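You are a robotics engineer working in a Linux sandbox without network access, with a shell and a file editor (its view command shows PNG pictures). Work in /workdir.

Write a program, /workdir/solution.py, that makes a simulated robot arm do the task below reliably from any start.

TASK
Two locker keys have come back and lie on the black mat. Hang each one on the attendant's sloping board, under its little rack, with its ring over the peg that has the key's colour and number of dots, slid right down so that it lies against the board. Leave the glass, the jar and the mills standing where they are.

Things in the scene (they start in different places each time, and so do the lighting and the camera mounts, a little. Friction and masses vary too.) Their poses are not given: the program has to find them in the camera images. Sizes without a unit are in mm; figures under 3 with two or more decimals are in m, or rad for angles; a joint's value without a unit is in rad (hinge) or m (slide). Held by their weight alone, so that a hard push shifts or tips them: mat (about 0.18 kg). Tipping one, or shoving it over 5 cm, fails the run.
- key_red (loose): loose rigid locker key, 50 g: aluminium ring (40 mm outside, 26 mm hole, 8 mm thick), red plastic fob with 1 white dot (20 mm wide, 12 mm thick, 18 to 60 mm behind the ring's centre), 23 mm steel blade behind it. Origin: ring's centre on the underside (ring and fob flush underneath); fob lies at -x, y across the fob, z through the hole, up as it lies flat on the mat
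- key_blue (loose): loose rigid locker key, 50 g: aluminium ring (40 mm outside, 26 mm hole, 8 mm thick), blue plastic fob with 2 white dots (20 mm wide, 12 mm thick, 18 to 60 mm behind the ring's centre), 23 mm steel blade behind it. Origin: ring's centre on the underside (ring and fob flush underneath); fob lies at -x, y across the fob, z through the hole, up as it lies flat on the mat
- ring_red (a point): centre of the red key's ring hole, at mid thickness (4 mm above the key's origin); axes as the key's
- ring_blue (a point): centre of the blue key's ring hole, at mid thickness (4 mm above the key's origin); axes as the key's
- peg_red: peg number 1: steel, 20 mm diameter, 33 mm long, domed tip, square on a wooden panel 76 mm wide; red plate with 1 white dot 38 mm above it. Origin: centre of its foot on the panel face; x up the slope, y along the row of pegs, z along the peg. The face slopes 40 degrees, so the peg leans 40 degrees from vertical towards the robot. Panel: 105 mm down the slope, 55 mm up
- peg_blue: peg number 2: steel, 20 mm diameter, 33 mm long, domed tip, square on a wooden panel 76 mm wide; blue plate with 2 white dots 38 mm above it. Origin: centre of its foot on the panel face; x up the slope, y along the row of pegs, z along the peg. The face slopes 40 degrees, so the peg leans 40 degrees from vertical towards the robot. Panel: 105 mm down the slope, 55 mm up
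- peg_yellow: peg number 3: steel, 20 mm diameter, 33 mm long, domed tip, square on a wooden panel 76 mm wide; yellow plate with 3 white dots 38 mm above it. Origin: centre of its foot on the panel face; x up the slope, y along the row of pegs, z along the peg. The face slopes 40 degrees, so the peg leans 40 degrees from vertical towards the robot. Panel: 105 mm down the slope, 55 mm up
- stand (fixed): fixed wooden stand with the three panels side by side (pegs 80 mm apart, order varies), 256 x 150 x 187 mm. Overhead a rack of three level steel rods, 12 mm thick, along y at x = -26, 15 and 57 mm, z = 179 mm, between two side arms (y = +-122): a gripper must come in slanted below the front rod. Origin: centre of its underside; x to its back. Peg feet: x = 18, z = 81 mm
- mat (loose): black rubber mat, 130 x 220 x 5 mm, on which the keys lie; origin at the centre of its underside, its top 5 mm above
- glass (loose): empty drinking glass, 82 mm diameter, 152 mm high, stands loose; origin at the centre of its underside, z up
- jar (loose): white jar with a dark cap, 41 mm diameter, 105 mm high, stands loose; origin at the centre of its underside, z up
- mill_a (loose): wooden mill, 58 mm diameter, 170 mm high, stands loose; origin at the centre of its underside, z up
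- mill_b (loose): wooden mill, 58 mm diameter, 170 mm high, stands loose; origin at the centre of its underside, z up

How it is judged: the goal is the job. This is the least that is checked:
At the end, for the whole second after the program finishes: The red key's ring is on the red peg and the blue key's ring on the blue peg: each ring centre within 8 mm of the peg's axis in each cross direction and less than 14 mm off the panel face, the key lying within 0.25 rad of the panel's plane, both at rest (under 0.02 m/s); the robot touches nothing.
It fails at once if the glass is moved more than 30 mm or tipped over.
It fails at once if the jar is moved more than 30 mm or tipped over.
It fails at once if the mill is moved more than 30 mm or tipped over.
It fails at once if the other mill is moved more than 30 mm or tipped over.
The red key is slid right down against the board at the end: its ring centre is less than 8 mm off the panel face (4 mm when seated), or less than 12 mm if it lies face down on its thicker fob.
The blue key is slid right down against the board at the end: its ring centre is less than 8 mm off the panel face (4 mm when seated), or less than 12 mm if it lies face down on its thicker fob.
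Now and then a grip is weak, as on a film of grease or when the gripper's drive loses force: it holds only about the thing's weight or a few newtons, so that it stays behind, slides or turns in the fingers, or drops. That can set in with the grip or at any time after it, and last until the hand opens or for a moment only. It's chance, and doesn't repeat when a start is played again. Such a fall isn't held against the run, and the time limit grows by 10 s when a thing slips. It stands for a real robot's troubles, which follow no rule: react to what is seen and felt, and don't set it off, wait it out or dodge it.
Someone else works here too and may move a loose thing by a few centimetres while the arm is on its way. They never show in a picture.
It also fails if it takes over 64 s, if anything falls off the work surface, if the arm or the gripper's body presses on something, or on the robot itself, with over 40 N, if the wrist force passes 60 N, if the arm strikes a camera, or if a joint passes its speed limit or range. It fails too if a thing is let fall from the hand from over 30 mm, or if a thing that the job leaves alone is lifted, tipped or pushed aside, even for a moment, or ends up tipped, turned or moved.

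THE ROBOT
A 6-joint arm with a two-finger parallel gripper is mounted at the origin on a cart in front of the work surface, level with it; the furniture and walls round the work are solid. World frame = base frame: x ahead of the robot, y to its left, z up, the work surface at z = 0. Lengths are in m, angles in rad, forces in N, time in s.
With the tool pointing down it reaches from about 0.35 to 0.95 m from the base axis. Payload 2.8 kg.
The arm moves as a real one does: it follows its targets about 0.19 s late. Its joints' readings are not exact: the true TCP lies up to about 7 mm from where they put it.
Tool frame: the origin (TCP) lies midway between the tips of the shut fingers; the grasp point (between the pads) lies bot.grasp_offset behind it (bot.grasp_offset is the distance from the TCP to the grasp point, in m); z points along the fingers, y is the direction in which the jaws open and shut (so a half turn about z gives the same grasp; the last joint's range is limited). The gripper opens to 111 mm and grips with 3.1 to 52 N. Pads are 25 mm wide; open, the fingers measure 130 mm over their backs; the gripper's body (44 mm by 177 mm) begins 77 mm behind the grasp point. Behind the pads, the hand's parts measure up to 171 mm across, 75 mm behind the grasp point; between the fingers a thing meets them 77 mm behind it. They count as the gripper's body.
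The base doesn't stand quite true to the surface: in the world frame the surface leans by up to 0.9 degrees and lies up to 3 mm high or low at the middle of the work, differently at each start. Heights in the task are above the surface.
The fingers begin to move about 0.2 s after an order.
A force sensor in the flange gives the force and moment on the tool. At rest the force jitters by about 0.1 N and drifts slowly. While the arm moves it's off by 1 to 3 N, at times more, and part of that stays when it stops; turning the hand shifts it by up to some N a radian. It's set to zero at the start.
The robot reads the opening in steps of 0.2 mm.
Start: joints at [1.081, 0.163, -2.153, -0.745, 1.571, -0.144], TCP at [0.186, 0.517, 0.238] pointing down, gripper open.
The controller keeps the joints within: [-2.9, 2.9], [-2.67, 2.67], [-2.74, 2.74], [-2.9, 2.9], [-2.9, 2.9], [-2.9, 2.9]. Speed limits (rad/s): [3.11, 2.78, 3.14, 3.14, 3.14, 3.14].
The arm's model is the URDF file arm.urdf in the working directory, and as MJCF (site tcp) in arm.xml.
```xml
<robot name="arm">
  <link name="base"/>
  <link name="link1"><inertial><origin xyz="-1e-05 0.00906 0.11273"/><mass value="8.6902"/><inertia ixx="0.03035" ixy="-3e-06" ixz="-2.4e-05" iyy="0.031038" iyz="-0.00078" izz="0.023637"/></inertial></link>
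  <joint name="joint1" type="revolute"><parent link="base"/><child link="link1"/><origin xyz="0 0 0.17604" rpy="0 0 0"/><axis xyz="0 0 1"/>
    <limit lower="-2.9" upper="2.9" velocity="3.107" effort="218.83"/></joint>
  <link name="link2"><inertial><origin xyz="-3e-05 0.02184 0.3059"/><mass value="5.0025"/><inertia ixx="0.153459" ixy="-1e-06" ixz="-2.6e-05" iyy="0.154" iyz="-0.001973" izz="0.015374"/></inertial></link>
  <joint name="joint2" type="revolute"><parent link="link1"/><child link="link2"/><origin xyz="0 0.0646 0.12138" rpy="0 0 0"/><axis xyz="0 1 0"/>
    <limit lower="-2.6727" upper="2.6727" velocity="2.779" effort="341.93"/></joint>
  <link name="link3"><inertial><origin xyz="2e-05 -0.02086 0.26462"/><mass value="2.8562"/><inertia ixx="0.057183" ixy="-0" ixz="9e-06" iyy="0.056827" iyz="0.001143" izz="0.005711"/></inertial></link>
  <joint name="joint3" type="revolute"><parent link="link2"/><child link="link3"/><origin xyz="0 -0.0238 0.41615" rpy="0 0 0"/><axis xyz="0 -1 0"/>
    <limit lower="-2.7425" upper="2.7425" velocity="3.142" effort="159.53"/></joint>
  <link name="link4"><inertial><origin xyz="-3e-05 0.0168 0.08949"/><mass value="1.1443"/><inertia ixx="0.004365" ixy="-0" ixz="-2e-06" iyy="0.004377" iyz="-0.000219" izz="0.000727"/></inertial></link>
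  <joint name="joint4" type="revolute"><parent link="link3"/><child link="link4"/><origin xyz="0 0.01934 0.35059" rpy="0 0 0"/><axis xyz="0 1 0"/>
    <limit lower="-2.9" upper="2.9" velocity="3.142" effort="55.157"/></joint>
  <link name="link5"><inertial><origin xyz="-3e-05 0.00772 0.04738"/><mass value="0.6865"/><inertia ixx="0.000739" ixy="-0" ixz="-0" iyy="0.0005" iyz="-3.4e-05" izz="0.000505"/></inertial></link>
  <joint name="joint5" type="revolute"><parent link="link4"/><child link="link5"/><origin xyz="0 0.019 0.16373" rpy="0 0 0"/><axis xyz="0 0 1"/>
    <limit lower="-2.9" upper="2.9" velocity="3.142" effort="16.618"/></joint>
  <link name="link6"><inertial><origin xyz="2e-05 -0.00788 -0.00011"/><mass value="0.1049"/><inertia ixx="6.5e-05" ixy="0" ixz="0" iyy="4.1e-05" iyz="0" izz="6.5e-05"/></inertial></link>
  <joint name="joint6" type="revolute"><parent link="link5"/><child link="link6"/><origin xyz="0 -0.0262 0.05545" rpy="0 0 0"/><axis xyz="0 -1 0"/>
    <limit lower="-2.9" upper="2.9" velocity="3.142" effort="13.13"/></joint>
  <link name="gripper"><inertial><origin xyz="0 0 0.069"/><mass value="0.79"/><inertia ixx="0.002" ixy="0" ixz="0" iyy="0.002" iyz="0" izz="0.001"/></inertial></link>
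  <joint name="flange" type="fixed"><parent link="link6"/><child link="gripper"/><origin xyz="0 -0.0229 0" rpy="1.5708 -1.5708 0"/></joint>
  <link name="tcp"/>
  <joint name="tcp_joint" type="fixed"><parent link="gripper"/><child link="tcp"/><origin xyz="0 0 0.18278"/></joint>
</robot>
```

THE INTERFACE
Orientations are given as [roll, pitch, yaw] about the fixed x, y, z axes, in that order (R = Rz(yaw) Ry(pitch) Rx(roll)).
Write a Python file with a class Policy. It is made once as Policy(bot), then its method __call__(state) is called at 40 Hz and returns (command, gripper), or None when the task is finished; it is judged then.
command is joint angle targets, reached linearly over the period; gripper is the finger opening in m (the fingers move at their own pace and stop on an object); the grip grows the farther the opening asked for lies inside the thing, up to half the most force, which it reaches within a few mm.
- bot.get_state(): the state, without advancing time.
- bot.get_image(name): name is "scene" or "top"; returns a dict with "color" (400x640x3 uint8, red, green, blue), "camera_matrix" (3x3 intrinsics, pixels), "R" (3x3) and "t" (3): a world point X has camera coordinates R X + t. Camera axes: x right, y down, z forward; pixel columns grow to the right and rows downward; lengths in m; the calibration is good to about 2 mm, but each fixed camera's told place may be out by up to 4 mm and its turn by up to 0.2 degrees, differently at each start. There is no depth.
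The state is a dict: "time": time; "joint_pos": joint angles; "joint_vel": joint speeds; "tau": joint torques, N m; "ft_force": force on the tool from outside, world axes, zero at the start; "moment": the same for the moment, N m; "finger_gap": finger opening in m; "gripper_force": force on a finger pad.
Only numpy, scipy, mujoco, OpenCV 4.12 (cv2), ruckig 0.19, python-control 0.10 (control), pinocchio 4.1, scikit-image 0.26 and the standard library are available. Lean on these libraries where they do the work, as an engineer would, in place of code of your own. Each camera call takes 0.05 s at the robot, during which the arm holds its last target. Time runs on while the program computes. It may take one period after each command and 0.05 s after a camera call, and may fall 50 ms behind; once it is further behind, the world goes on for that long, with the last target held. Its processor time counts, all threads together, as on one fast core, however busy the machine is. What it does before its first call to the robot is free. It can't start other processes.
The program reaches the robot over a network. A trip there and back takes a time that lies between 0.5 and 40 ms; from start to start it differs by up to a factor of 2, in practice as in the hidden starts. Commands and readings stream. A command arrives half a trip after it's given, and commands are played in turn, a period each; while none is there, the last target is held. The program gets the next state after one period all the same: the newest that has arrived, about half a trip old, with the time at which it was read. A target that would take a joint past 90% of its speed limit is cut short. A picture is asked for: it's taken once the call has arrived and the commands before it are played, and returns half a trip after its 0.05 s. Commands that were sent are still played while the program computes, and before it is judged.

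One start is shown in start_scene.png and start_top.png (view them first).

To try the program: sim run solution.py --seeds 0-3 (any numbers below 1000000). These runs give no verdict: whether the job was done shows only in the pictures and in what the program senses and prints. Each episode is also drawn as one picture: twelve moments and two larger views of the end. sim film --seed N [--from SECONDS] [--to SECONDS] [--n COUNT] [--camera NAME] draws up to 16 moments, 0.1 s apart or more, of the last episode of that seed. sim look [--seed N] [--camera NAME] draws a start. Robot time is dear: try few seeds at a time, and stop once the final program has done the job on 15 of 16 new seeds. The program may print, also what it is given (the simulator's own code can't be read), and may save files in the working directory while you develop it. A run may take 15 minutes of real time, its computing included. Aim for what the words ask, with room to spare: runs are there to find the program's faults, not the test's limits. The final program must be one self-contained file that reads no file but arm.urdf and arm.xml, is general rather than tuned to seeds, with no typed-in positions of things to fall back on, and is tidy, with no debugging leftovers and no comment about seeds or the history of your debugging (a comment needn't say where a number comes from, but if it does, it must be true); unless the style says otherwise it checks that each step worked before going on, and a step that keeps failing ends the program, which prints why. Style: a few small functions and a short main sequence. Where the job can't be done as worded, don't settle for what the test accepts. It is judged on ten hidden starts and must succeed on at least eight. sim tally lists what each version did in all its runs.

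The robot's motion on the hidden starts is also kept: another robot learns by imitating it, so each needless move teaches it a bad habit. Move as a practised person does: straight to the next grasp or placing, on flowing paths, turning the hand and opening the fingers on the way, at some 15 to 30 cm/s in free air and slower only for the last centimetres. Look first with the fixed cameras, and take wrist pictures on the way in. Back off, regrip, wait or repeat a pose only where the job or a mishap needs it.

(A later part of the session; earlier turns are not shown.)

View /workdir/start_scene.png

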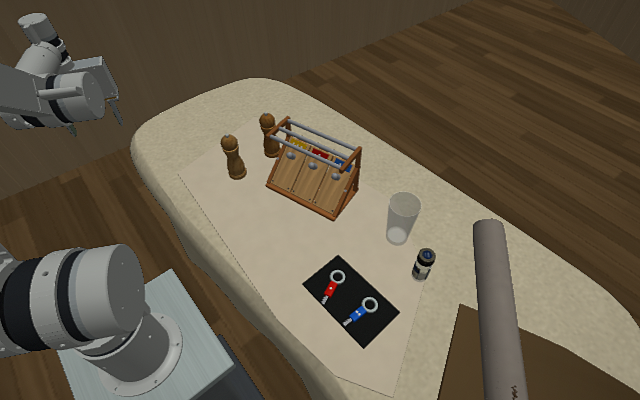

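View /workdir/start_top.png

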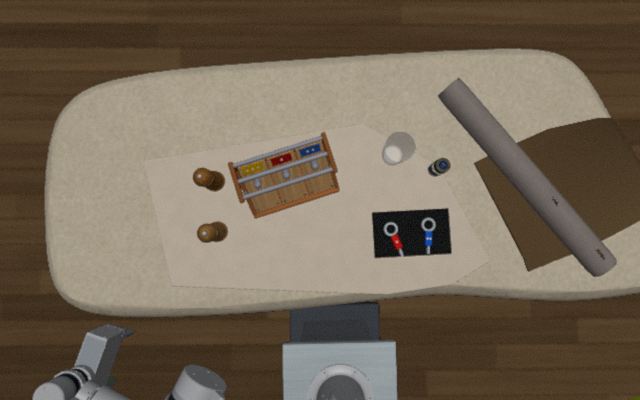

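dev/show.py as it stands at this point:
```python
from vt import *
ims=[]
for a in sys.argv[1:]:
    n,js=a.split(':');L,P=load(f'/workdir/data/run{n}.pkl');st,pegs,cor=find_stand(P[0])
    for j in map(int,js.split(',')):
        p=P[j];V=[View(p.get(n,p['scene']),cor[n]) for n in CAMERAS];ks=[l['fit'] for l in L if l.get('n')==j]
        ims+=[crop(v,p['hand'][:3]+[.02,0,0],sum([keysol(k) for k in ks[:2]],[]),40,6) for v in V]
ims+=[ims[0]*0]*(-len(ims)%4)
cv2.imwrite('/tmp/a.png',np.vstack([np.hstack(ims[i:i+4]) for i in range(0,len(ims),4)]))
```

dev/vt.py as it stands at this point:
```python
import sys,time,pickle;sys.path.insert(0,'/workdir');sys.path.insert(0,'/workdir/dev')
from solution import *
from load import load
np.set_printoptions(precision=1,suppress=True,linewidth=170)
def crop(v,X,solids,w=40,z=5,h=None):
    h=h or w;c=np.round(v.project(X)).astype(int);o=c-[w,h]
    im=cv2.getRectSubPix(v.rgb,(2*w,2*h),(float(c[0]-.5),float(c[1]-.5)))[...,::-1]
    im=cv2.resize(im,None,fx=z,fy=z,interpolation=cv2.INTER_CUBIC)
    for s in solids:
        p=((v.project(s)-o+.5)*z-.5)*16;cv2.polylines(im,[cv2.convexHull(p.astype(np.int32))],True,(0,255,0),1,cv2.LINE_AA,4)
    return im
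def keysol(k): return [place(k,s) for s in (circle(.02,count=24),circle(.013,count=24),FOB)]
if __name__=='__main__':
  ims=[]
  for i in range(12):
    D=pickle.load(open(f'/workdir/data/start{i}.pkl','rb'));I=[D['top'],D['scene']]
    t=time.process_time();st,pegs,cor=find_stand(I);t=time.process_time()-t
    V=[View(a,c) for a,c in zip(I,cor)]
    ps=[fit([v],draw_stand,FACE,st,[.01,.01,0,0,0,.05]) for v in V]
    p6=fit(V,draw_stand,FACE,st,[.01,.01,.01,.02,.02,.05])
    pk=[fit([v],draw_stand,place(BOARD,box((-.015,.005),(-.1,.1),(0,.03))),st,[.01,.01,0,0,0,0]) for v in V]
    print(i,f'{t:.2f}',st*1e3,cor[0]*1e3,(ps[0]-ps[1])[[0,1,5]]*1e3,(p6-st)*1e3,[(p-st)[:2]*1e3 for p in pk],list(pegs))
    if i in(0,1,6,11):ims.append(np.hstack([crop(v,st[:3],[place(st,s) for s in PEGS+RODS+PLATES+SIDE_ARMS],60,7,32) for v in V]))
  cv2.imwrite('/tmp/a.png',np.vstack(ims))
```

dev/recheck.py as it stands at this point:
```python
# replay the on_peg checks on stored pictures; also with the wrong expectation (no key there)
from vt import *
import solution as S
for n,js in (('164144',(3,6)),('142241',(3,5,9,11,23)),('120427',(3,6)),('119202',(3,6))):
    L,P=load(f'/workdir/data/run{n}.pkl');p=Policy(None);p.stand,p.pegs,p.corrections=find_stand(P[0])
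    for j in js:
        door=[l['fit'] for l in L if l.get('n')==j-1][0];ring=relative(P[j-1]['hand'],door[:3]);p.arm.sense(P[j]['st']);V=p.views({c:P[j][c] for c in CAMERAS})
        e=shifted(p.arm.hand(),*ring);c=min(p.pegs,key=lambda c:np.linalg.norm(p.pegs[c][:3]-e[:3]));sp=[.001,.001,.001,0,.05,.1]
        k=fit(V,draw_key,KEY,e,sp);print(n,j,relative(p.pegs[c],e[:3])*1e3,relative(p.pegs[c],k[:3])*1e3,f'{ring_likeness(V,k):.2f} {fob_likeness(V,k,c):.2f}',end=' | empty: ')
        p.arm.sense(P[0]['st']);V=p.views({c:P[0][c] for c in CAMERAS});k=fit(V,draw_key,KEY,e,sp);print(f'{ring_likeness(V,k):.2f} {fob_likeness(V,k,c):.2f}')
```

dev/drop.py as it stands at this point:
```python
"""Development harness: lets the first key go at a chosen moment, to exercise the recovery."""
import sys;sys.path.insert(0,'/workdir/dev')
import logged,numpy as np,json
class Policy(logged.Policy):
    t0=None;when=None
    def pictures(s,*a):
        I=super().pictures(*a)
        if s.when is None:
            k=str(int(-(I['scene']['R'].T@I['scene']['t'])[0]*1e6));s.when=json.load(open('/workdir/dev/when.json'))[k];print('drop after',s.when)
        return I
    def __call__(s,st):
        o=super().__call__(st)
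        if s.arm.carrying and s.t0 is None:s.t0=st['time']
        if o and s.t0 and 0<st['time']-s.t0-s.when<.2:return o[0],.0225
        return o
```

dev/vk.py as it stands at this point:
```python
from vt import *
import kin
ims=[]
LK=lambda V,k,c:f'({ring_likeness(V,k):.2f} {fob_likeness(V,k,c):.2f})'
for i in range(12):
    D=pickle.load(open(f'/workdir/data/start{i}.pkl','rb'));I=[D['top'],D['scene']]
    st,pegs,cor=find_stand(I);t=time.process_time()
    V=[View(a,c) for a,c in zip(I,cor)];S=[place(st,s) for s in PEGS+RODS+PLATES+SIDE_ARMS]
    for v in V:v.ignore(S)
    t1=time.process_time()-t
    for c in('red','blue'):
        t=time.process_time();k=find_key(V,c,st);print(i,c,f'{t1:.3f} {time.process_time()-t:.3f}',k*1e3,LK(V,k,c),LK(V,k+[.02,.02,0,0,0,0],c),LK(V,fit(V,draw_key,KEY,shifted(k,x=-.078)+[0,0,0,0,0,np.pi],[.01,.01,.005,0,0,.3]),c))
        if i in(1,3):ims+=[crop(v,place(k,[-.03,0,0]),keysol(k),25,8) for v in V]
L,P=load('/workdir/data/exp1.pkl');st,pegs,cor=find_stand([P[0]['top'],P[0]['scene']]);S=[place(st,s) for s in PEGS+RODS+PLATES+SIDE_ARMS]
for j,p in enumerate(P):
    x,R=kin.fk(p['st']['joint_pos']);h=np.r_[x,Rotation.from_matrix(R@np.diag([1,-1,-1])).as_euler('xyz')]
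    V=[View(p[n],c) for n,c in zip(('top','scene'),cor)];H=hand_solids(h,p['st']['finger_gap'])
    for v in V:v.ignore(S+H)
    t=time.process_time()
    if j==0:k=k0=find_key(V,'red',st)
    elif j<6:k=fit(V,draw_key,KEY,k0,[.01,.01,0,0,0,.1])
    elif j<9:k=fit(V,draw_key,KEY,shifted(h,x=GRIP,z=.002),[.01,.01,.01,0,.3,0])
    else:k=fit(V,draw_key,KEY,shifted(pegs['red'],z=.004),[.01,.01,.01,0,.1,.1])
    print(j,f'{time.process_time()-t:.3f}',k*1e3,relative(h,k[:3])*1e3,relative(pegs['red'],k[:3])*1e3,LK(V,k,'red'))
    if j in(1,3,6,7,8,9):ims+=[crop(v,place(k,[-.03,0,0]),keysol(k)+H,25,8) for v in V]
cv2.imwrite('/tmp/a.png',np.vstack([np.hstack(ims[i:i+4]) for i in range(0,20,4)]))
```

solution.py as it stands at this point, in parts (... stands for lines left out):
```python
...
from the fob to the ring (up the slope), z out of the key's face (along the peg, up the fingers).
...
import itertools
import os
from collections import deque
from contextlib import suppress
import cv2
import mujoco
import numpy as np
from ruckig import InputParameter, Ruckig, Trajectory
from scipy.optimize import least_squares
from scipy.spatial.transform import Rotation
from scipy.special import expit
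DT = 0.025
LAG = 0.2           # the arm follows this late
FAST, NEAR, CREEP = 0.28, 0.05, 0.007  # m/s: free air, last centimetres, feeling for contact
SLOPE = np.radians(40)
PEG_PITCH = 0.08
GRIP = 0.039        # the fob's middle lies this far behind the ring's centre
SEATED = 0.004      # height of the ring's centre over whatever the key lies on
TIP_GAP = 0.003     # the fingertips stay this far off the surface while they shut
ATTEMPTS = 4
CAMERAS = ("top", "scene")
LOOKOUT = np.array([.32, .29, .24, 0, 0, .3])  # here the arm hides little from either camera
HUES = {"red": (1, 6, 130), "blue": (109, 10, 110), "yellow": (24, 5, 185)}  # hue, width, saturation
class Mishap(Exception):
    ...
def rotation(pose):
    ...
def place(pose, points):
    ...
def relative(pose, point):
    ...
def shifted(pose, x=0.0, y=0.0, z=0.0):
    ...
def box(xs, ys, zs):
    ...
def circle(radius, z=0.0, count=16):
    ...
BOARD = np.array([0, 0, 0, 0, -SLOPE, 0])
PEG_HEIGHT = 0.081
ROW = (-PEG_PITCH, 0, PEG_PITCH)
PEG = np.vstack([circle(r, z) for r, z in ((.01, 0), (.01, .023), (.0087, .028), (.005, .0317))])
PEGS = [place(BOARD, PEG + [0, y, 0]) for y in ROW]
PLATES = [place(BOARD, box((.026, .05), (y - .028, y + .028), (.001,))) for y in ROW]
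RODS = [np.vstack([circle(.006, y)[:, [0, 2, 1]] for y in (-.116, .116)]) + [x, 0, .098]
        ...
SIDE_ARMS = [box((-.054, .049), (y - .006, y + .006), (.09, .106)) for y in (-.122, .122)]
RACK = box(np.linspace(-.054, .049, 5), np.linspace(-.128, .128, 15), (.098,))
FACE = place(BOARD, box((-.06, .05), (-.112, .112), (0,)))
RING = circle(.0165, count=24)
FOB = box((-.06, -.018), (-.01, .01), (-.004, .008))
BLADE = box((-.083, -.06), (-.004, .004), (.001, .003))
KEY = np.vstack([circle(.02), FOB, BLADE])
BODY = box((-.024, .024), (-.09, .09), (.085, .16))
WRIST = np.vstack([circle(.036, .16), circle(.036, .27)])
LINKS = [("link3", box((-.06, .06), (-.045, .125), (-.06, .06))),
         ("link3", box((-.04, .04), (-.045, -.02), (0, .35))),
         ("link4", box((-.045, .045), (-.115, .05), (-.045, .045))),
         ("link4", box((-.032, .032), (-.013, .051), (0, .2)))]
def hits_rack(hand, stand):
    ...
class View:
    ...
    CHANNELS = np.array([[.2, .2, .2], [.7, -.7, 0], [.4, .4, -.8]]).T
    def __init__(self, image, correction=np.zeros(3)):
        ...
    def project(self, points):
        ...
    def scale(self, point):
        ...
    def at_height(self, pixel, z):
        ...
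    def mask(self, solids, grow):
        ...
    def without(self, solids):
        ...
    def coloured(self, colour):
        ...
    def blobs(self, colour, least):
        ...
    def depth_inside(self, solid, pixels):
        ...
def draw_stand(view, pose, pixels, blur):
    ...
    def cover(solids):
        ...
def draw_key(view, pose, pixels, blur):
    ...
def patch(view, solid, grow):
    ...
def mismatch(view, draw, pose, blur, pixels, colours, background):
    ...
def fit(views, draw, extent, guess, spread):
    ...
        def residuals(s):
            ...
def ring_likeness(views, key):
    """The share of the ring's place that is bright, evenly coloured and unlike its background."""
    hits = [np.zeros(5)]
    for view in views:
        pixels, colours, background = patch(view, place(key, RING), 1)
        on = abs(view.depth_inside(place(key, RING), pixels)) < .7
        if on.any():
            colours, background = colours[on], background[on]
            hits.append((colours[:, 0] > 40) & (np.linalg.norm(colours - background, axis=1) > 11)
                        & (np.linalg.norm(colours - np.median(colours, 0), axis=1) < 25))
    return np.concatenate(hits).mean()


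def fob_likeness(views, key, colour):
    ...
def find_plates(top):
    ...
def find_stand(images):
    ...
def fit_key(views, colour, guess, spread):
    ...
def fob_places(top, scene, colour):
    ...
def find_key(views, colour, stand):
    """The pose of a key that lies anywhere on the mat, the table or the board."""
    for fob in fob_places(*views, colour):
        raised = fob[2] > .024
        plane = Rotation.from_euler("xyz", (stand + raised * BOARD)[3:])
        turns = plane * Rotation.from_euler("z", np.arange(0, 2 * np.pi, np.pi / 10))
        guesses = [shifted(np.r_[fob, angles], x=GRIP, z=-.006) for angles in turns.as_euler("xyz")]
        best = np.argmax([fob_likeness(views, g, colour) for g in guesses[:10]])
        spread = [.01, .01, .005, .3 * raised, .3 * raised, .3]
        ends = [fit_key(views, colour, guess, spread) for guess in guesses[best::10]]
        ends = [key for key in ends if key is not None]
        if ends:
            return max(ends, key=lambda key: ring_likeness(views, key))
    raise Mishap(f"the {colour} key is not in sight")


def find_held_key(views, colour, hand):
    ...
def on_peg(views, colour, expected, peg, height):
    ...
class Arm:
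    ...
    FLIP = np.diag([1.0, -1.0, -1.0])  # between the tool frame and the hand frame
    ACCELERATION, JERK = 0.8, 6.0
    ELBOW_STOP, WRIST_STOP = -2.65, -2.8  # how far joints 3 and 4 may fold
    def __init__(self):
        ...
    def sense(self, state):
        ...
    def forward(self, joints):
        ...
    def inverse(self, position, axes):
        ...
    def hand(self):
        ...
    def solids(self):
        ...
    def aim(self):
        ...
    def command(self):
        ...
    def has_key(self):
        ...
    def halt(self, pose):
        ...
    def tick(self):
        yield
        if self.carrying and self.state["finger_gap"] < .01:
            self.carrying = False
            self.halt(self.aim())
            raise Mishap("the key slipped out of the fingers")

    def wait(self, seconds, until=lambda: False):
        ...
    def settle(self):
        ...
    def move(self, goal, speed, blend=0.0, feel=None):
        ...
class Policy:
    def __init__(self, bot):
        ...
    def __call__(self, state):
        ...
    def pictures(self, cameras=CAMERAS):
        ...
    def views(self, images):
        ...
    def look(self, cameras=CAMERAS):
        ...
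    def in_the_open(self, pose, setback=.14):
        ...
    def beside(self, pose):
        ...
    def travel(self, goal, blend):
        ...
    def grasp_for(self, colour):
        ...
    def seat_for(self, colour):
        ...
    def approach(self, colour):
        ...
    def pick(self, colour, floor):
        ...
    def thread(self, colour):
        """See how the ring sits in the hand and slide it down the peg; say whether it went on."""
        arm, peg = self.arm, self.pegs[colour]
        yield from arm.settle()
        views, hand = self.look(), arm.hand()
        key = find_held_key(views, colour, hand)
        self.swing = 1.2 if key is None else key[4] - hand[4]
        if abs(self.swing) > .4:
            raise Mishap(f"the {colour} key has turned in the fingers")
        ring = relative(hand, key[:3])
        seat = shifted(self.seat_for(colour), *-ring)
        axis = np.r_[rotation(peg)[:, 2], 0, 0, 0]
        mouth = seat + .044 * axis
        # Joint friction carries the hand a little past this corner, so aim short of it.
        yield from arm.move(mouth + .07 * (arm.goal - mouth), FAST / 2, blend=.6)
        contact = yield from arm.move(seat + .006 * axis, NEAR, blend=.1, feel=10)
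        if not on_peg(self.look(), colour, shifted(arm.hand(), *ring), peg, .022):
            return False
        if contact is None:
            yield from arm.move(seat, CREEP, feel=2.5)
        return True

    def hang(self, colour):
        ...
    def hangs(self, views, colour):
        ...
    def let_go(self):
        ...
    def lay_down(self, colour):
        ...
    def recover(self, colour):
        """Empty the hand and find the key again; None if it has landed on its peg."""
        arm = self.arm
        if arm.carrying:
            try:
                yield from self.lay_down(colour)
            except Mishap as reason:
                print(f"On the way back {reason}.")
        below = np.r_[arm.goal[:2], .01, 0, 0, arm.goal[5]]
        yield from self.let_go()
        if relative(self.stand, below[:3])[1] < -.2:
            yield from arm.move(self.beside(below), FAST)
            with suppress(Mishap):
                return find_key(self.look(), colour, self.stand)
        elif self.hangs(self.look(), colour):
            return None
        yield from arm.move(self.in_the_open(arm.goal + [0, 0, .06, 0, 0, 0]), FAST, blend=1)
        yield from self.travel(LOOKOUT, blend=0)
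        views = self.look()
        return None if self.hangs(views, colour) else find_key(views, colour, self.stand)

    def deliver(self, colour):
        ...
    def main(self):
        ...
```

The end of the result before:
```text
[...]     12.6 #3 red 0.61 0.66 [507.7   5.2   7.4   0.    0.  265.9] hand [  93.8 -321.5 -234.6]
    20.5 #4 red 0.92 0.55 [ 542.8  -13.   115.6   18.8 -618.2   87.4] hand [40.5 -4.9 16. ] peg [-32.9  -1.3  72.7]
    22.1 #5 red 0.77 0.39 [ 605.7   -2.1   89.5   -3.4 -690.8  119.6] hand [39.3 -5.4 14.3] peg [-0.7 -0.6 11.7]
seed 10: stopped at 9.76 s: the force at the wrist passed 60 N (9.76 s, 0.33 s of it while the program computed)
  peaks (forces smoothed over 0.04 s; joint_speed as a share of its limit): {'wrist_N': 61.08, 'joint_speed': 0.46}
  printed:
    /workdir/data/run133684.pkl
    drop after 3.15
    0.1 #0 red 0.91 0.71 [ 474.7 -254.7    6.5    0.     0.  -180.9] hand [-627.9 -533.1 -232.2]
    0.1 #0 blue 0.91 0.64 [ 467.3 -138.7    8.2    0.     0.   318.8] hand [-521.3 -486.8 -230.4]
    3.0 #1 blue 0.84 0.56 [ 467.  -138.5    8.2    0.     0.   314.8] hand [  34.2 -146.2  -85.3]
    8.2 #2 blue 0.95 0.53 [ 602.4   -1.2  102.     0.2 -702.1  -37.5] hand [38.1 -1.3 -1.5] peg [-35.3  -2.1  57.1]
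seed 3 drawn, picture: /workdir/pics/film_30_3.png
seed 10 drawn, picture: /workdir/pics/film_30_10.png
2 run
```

```bash
cd /workdir; sim film --seed 10 --from 9.0 --to 9.76 --n 8 --camera scene; cd dev; python show.py 129745:2,3,4,5;python - <<'E'
from vt import *
for n,c,t0 in(('133684','blue',9.2),('129745','red',21.6)):
    L,P=load(f'/workdir/data/run{n}.pkl');st,pegs,cor=find_stand(P[0]);arm=Arm()
    for l in [l for l in L if 'q' in l and l['time']>t0][::2]:arm.sense(l);print(f"{l['time']:.2f}",relative(pegs[c],l['x'][:3])*1e3,relative(pegs[c],arm.hand()[:3])*1e3,l['ft_force'],round(l['finger_gap']*1e3,1),round(l['gripper_force']))
L,P=load(f'/workdir/data/run129745.pkl');S=[l for l in L if 'q' in l];i=np.argmax([abs(l['joint_vel']).max() for l in S]);print(S[i]['time'],S[i]['joint_vel'],S[i]['x']*1e3)
E
```

View /tmp/a.png

```text
picture: /workdir/pics/part_0_10.png
9.22 [-39.    1.3  25.9] [-36.5   1.1  38.9] [ 2.1  0.9 -0.4] 19.8 26
9.27 [-38.9   1.3  23.4] [-36.9   1.1  36.1] [ 1.4  0.6 -0.5] 19.8 26
9.32 [-38.7   1.3  21. ] [-37.6   1.1  33. ] [ 1.8  0.5 -1.4] 19.8 26
9.37 [-38.5   1.3  18.5] [-38.2   1.2  30.1] [ 1.8  0.9 -0.7] 20.0 10
9.42 [-38.4   1.3  16. ] [-38.6   1.2  27.3] [1.6 0.7 0.5] 21.6 0
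9.47 [-38.2   1.3  13.6] [-38.7   1.3  24.6] [ 1.4  0.8 -0.3] 22.3 0
9.52 [-38.1   1.3  12. ] [-38.7   1.3  22. ] [1.4 0.9 0.2] 22.3 0
9.57 [-38.1   1.3  11.5] [-38.5   1.3  19.5] [1.4 0.7 0.1] 22.3 0
21.62 [-41.    6.2   5.8] [-38.5   5.5  19. ] [-0.4 -1.4 -0.4] 19.8 26
21.67 [-40.8   6.2   3.3] [-39.1   5.7  16. ] [-0.2 -0.8  0.1] 19.8 26
21.72 [-40.7   6.2   0.8] [-39.8   5.8  13. ] [ 0.2 -1.2  0.9] 19.8 26
21.77 [-40.5   6.2  -1.7] [-40.4   6.   10.2] [ 0.1 -1.   0.1] 19.8 26
21.82 [-40.4   6.2  -4.1] [-40.7   6.1   7.4] [-0.  -1.   0.3] 19.8 26
21.87 [-40.3   6.2  -5.7] [-40.8   6.1   4.8] [ 0.2 -1.4 -0.3] 19.8 26
21.92 [-40.3   6.2  -6.2] [-40.7   6.1   2.2] [-0.2 -1.2 -0.3] 19.8 26
21.97 [-40.3   6.2  -6.2] [-40.6   6.2  -0.2] [-0.1 -0.7 -0.3] 19.8 26
22.18 [-39.7   6.   -0.1] [-39.7   5.9  -3.1] [-47.8  -7.   37.1] 19.8 43
11.4667 [ 0.7 -1.6  0.3  2.8 -0.4  0.4] [ 410.3  111.   225.6    0.  -408.7  182.3]
```

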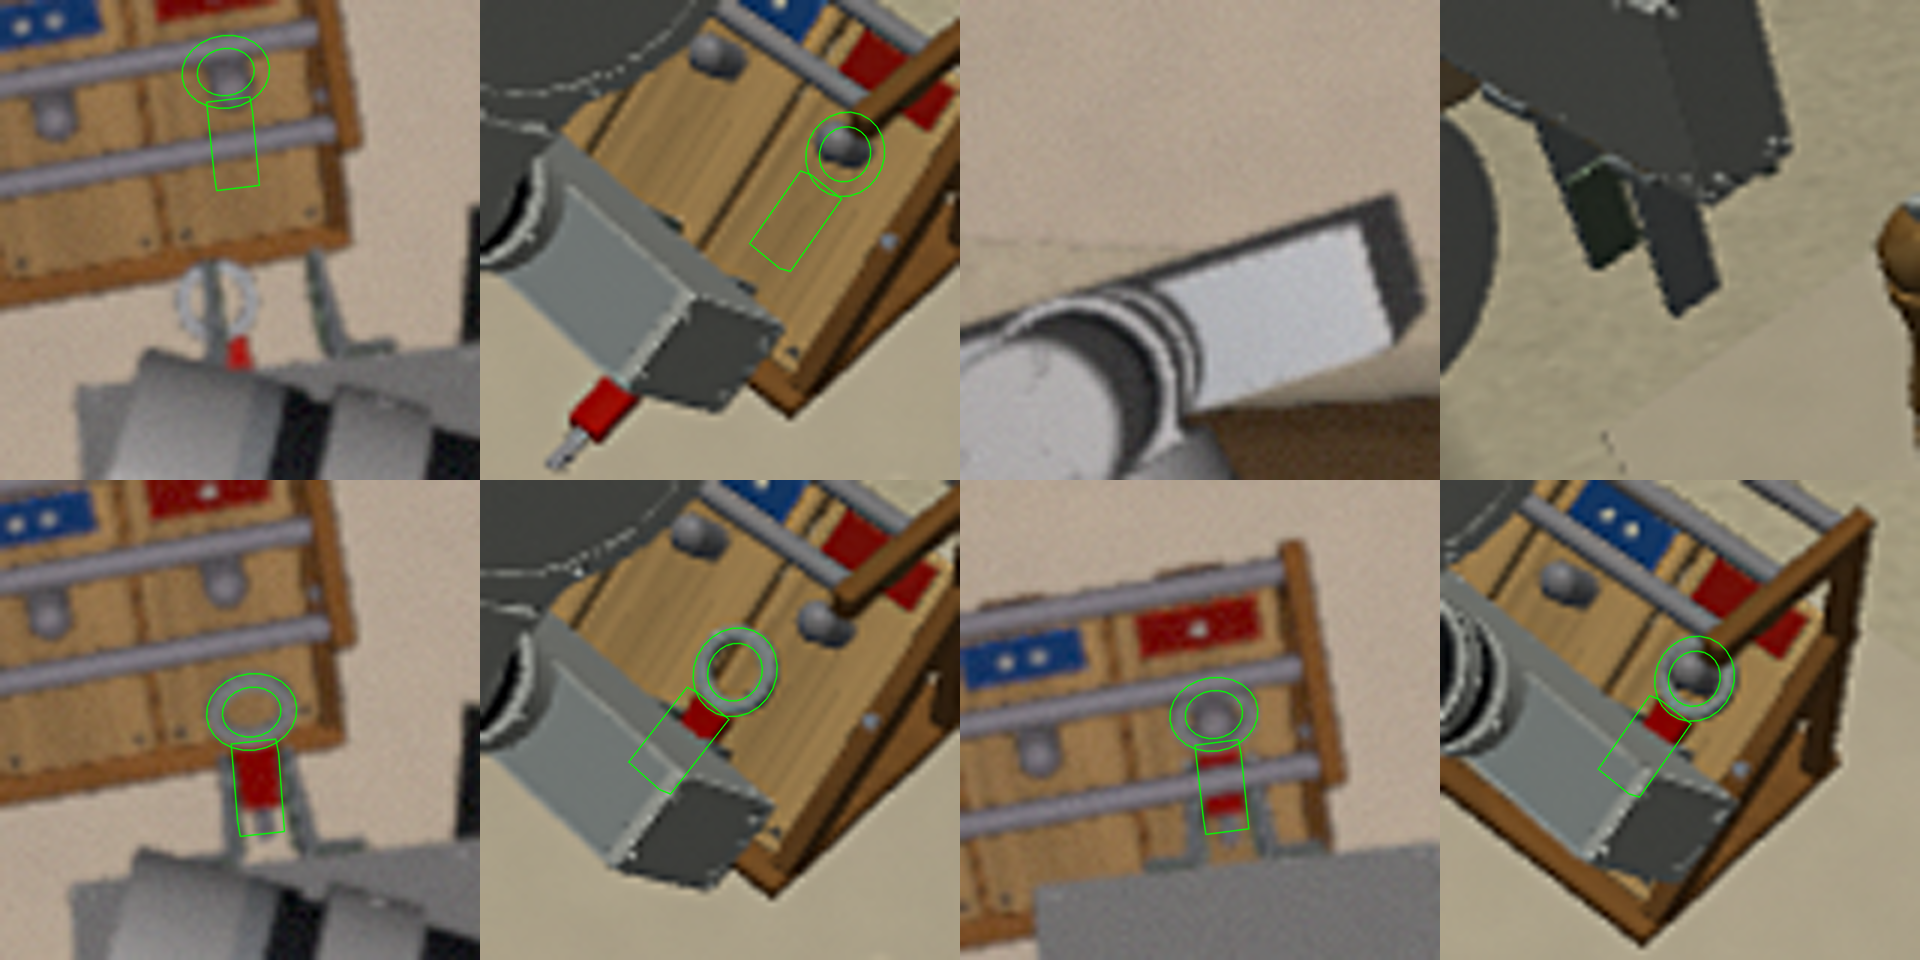

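```bash
cd /workdir; python - <<'E'
s=open('/workdir/solution.py').read()
def rep(a,b):
    global s
    assert a in s,a
    s=s.replace(a,b)
rep("seat + .006 * axis, NEAR","seat + max(.012, ring[2] + .004) * axis, NEAR")
rep("peg, .022):","peg, .027):")
rep("arm.move(seat, CREEP, feel=2.5)","arm.move(seat, 1.4 * CREEP, feel=2.5)")
rep('''self.state["finger_gap"] < .01:
            self.carrying = False
            self.halt(self.aim())''','''self.state["finger_gap"] < .015:
            self.carrying = False
            self.halt(shifted(self.aim(), z=.008))''')
rep("[0, 0, .06, 0, 0, 0]), FAST, blend=1)","[0, 0, .06, 0, 0, 0]), FAST / 2, blend=.5)")
open('/workdir/solution.py','w').write(s)
E
cd dev; cat > cloth.py <<'E'
from vt import *
ims=[]
for n,j in(('119202',2),('120427',3),('164144',3),('129745',3)):
    L,P=load(f'/workdir/data/run{n}.pkl');p=Policy(None);p.stand,p.pegs,p.corrections=find_stand(P[0]);p.arm.sense(P[j]['st']);V=p.views({c:P[j][c] for c in CAMERAS})
    k=[l['fit'] for l in L if l.get('n')==j and l['ok']][0]
    for v in V:
        px,c,b=patch(v,place(k,RING),1);on=abs(v.depth_inside(place(k,RING),px))<.7;c,b=c[on],b[on]
        print(n,on.sum(),np.median(c,0),np.median(b,0),np.percentile(np.linalg.norm(c-b,axis=1),[10,30,50]),np.percentile(np.linalg.norm(c-np.median(c,0),axis=1),[50,90]),ring_likeness([v],k))
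        ims.append(crop(v,place(k,[-.03,0,0]),keysol(k),30,7))
cv2.imwrite('/tmp/a.png',np.vstack([np.hstack(ims[i:i+4]) for i in range(0,len(ims),4)]))
E
python cloth.py
```

View /tmp/a.png

```text
119202 53 [80.4 -0.7 -1.6] [87.  10.5 18. ] [20.9 22.8 24. ] [3.8 8.3] 0.8448275862068966
119202 50 [81.8 -2.1  0. ] [86.8  8.4 22.4] [24.4 25.7 26.9] [ 5.5 36.2] 0.7090909090909091
120427 54 [81.6  0.7  0.8] [87.8  9.8 18.4] [18.2 19.8 21.3] [3.3 7. ] 0.9152542372881356
120427 49 [65.4 -2.1  0.8] [81.8  7.7 22. ] [22.4 25.1 29.4] [15.4 31.5] 0.6851851851851852
164144 53 [81.2 -4.9  1.2] [91.8  7.  24. ] [24.5 26.9 28.4] [3.1 6.6] 0.896551724137931
164144 46 [75.2 -5.6  6.4] [91.2 10.5 30. ] [27.9 30.2 35.1] [ 9.  81.4] 0.6666666666666666
129745 51 [89.   0.7 -2. ] [88.2 10.5 16.4] [ 9.8 16.7 21.4] [ 3.1 11.7] 0.7857142857142857
129745 46 [53.5 -2.8  0.6] [81.5  7.  22. ] [19.8 33.6 43.5] [24.6 42.4] 0.35294117647058826
```

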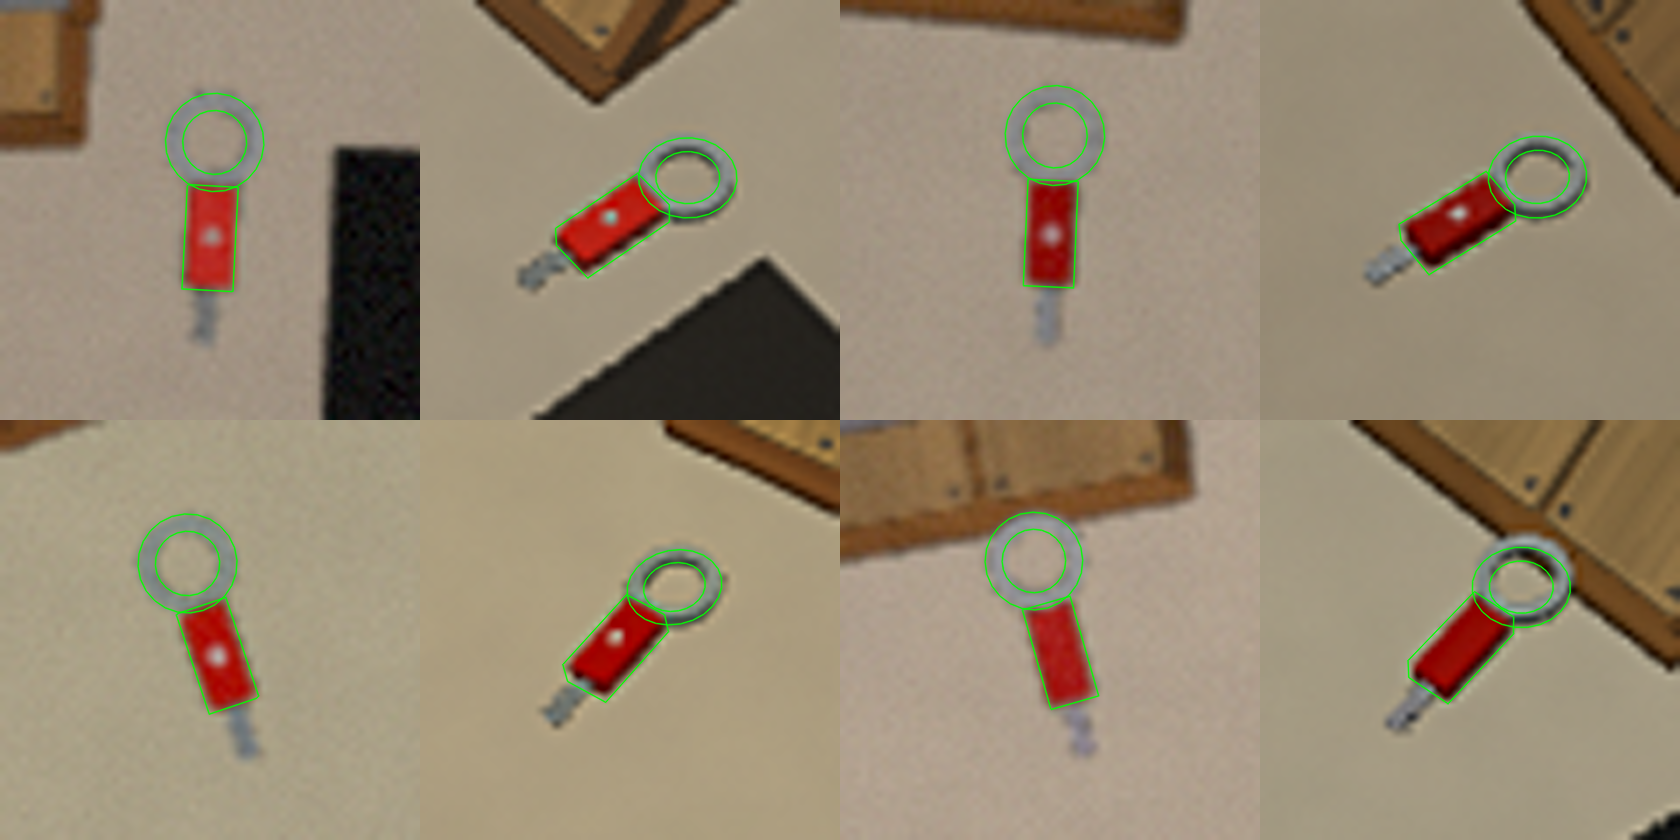

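```bash
cd /workdir; python - <<'E'
s=open('/workdir/solution.py').read()
def rep(a,b):
    global s
    assert a in s,a
    s=s.replace(a,b)
rep('''            hits.append((colours[:, 0] > 40) & (np.linalg.norm(colours - background, axis=1) > 11)
                        & (np.linalg.norm(colours - np.median(colours, 0), axis=1) < 25))''','''            contrast = np.linalg.norm(colours - background, axis=1)
            tint = np.linalg.norm(colours[:, 1:] - np.median(colours[:, 1:], 0), axis=1)
            hits.append((colours[:, 0] > 35) & (contrast > 11) & (tint < 18))''')
rep("is bright, evenly coloured and unlike","is bright, of one tint and unlike")
rep("        raised = fob[2] > .024\n","""        x, y, _ = relative(stand, fob)
        propped = x > -.15 and abs(y) < .15
        raised = propped and fob[2] > .024
""")
rep(".3 * raised, .3 * raised, .3]",".3 * raised, .3 * propped, .3]")
open('/workdir/solution.py','w').write(s)
s=open('dev/vk.py').read();s=s.replace("I=[D['top'],D['scene']]","I=D").replace("[View(a,c) for a,c in zip(I,cor)]","[View(D[n],cor[n]) for n in CAMERAS]").replace("v.ignore","v.without");s=s[:s.index("L,P=load")];open('dev/vk.py','w').write(s)
E
cd dev; python vk.py | sed 's/  */ /g' | cut -d']' -f2 | paste - - ; python cloth.py; python recheck.py; cd ..;echo '{"129745":1.35,"133684":3.15,"145134":2.2}' > dev/when.json; sim run dev/drop.py --seeds 3,10,9
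```

```text
 (0.89 0.74) (0.23 0.10) (0.10 0.72)	 (0.94 0.65) (0.26 0.11) (0.11 0.67)
 (0.90 0.75) (0.21 0.16) (0.13 0.75)	 (0.91 0.72) (0.24 0.27) (0.24 0.61)
 (0.93 0.72) (0.23 0.01) (0.14 0.72)	 (0.94 0.66) (0.30 0.00) (0.06 0.66)
 (0.92 0.74) (0.25 0.20) (0.17 0.76)	 (0.95 0.67) (0.23 0.00) (0.11 0.68)
 (0.88 0.74) (0.26 0.08) (0.06 0.74)	 (0.90 0.70) (0.20 0.02) (0.11 0.69)
 (0.88 0.77) (0.29 0.16) (0.06 0.77)	 (0.91 0.75) (0.21 0.24) (0.08 0.74)
 (0.92 0.76) (0.22 0.18) (0.07 0.75)	 (0.95 0.67) (0.21 0.00) (0.06 0.68)
 (0.93 0.79) (0.25 0.08) (0.11 0.78)	 (0.94 0.73) (0.24 0.07) (0.08 0.71)
 (0.93 0.72) (0.21 0.00) (0.13 0.73)	 (0.95 0.67) (0.23 0.12) (0.06 0.68)
 (0.92 0.77) (0.27 0.22) (0.09 0.77)	 (0.91 0.75) (0.32 0.23) (0.05 0.72)
 (0.92 0.71) (0.25 0.02) (0.11 0.75)	 (0.91 0.64) (0.26 0.14) (0.05 0.64)
 (0.91 0.71) (0.25 0.10) (0.09 0.70)	 (0.92 0.69) (0.23 0.00) (0.11 0.69)
119202 53 [80.4 -0.7 -1.6] [87.  10.5 18. ] [20.9 22.8 24. ] [3.8 8.3] 0.8448275862068966
119202 50 [81.8 -2.1  0. ] [86.8  8.4 22.4] [24.4 25.7 26.9] [ 5.5 36.2] 0.8545454545454545
120427 54 [81.6  0.7  0.8] [87.8  9.8 18.4] [18.2 19.8 21.3] [3.3 7. ] 0.9152542372881356
120427 49 [65.4 -2.1  0.8] [81.8  7.7 22. ] [22.4 25.1 29.4] [15.4 31.5] 0.8148148148148148
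164144 53 [81.2 -4.9  1.2] [91.8  7.  24. ] [24.5 26.9 28.4] [3.1 6.6] 0.896551724137931
164144 46 [75.2 -5.6  6.4] [91.2 10.5 30. ] [27.9 30.2 35.1] [ 9.  81.4] 0.7843137254901961
129745 51 [89.   0.7 -2. ] [88.2 10.5 16.4] [ 9.8 16.7 21.4] [ 3.1 11.7] 0.7857142857142857
129745 46 [53.5 -2.8  0.6] [81.5  7.  22. ] [19.8 33.6 43.5] [24.6 42.4] 0.5686274509803921
164144 3 [-57.2 150.9 259.2] [-56.9 151.  259. ] 0.02 0.00 | empty: 0.00 0.00
164144 6 [-23.1   0.4  58.6] [-24.3  -1.7  58.4] 0.11 0.00 | empty: 0.11 0.00
142241 3 [-0.8  1.2 11.5] [-2.1  2.9 12.6] 0.76 0.52 | empty: 0.00 0.00
seed 3: ran (35.65 s, 0.65 s of it while the program computed)
  peaks (forces smoothed over 0.04 s; joint_speed as a share of its limit): {'wrist_N': 21.62, 'joint_speed': 0.89}
  printed:
    /workdir/data/run129745.pkl
    drop after 1.35
    0.1 #0 red 0.91 0.75 [ 516.1 -172.9   11.1    0.     0.   446. ] hand [-536.9 -544.2 -227.5]
    0.1 #0 blue 0.95 0.67 [ 495.7 -278.1   11.4    0.     0.  -759.7] hand [-642.8 -560.8 -227.4]
    3.2 #1 red 0.82 0.67 [ 516.1 -172.7   11.1    0.     0.   447.5] hand [  14.7 -150.7  -87.4]
    Attempt 1 failed: the key slipped out of the fingers.
    10.2 #2 red 0.00 0.00 [ 609.4   -0.5   82.8    0.  -701.   115.1] hand [ 76.4  -2.8 -67.7] peg [-2.   0.4  4. ]
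    12.8 #3 red 0.00 0.00 [ 609.3   -0.3   82.8    0.  -699.3  117.5] hand [ 190.9 -355.9 -160.3] peg [-2.1  0.6  4.1]
    12.8 #3 red 0.89 0.62 [ 510.2    4.8   13.2    0.  -185.1  238.7] hand [  96.7 -322.4 -228.8]
    20.0 #4 red 0.95 0.53 [ 547.9  -11.4  108.    19.  -508.    87.7] hand [40.  -4.2  6.6] peg [-33.7  -0.5  63.5]
    21.5 #5 red 0.81 0.55 [ 600.8   -2.7   93.7    0.1 -778.5  176.7] hand [38.5 -4.8  7.5] peg [-1.8 -0.4 18. ]
    24.0 #6 red 0.77 0.60 [ 608.2   -1.3   83.5    0.  -782.8  157. ] hand [ 62.6  -0.8 -48.2] peg [-2.5 -0.2  5.4]
    25.2 #7 blue 0.92 0.61 [ 495.8 -277.9   11.4    0.     0.  -754.8] hand [  32.5 -149.   -61.8]
    30.2 #8 blue 0.94 0.40 [ 537.3   61.2  104.8   21.6 -576.5  144.8] hand [38.7 -5.6  4.6] peg [-34.9  -7.2  60.3]
    31.7 #9 blue 0.84 0.31 [ 589.3   77.7   93.7    0.1 -719.4  174.7] hand [38.3 -4.8  4.5] peg [-0.7  0.8 17.1]
    34.3 #10 blue 0.80 0.54 [ 597.6   78.4   82.7    0.  -746.7  172.1] hand [ 63.7  -1.1 -48.9] peg [-1.4  0.2  3.3]
    Both keys hang on their pegs.
seed 10: ran (22.2 s, 0.57 s of it while the program computed)
  peaks (forces smoothed over 0.04 s; joint_speed as a share of its limit): {'wrist_N': 21.57, 'joint_speed': 0.46}
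  printed:
    /workdir/data/run133684.pkl
    drop after 3.15
    0.1 #0 red 0.92 0.71 [ 474.7 -254.7    6.5    0.     0.  -180.9] hand [-627.9 -533.1 -232.2]
    0.1 #0 blue 0.91 0.64 [ 467.3 -138.7    8.2    0.     0.   318.8] hand [-521.3 -486.8 -230.4]
    3.0 #1 blue 0.84 0.56 [ 467.  -138.5    8.2    0.     0.   314.9] hand [  34.2 -146.2  -85.3]
    8.2 #2 blue 0.95 0.52 [ 602.4   -1.2  102.     0.2 -701.9  -37.5] hand [38.1 -1.3 -1.5] peg [-35.3  -2.1  57.1]
    9.7 #3 blue 0.81 0.39 [ 658.6   -2.    88.2    0.1 -803.2   -9.5] hand [37.4 -2.2 -8.4] peg [-1.2 -0.9 10.4]
    Attempt 1 failed: the key slipped out of the fingers.
    10.6 #4 blue 0.83 0.49 [ 660.8   -1.5   82.6    0.  -747.     5.8] hand [ 35.8  -3.1 -30.4] peg [-3.1 -0.3  4.7]
    11.7 #5 red 0.88 0.71 [ 474.7 -254.8    6.5    0.     0.  -188.7] hand [   3.1 -133.6  -80.6]
    16.7 #6 red 0.92 0.55 [ 606.9   74.6  103.4   -0.2 -646.9   16.3] hand [40.  -1.9 -1.4] peg [-33.1  -6.2  57. ]
    18.1 #7 red 0.82 0.52 [ 658.4   79.5   90.1    0.  -672.1  -15. ] hand [38.2 -1.6 -4.9] peg [-2.4  0.5 13.9]
    20.8 #8 red 0.81 0.55 [ 663.3   80.    82.7    0.  -732.5    3.5] hand [ 58.2   1.1 -50.7] peg [-3.4  1.3  5.1]
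    Both keys hang on their pegs.
seed 9: ran (36.11 s, 0.58 s of it while the program computed)
  peaks (forces smoothed over 0.04 s; joint_speed as a share of its limit): {'wrist_N': 28.24, 'joint_speed': 0.82}
  printed:
    /workdir/data/run145134.pkl
    drop after 2.2
    0.1 #0 red 0.92 0.78 [ 511.8 -293.6   13.9    0.     0.   487.8] hand [-651.9 -581.1 -224.8]
    0.1 #0 blue 0.91 0.76 [ 513.5 -178.9   12.9    0.     0.   546.4] hand [-543.5 -543.9 -225.7]
    3.2 #1 blue 0.84 0.70 [ 514.  -178.9   12.9    0.     0.   545.6] hand [  -0.  -144.8  -85.6]
    9.2 #2 blue 0.95 0.56 [ 598.9   71.7  106.4    0.2 -660.7  234. ] hand [40.5 -2.5  2.4] peg [-33.1  -2.2  61. ]
    Attempt 1 failed: the key slipped out of the fingers.
    10.5 #3 blue 0.00 0.00 [ 656.9   88.8   82.7    0.  -696.2  249.3] hand [ 52.4  -3.9 -60.4] peg [-2.  -0.1  4. ]
    13.0 #4 blue 0.00 0.00 [ 656.9   88.8   82.7    0.  -698.9  252.7] hand [ 262.8 -284.9 -156.5] peg [-2.1 -0.1  4. ]
    13.0 #4 blue 0.87 0.57 [532.4  48.7   4.7   0.    0.  176.7] hand [ 131.6 -286.9 -233.8]
    19.8 #5 blue 0.95 0.51 [ 598.2   73.2  105.    -0.8 -669.   235.5] hand [39.2 -1.6  1.6] peg [-34.3  -0.6  60.1]
    21.2 #6 blue 0.87 0.67 [ 648.6   86.4   94.7    0.3 -687.2  215.2] hand [38.7 -2.   2.9] peg [-1.  -0.3 18.7]
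    24.0 #7 blue 0.88 0.54 [ 656.2   88.1   82.1    0.  -717.7  228. ] hand [ 58.4  -0.8 -52.2] peg [-3.1 -0.6  4.1]
    25.3 #8 red 0.85 0.75 [ 512.4 -293.7   13.9    0.     0.   483.8] hand [ -35.4 -134.2  -49.3]
    30.7 #9 red 0.93 0.56 [ 580.1  147.6  106.5    0.2 -616.8  250.2] hand [41.1 -3.   2.2] peg [-32.6  -4.   60.6]
    32.1 #10 red 0.88 0.69 [ 629.8  164.5   94.3    0.1 -684.8  200.1] hand [41.3 -3.1  2.4] peg [-0.3 -0.1 17.7]
    34.8 #11 red 0.81 0.59 [ 635.8  167.2   81.6    0.  -729.3  251.5] hand [ 56.5  -1.2 -51.6] peg [-3.5  1.1  3.8]
    Both keys hang on their pegs.
seed 3 drawn, picture: /workdir/pics/film_33_3.png
seed 9 drawn, picture: /workdir/pics/film_33_9.png
seed 10 drawn, picture: /workdir/pics/film_33_10.png
3 run
Traceback (most recent call last):
  File "/workdir/dev/recheck.py", line 7, in <module>
    door=[l['fit'] for l in L if l.get('n')==j-1][0];ring=relative(P[j-1]['hand'],door[:3]);p.arm.sense(P[j]['st']);V=p.views({c:P[j][c] for c in CAMERAS})
                                                                                                                                 ~~~~^^^
KeyError: 'top'
```

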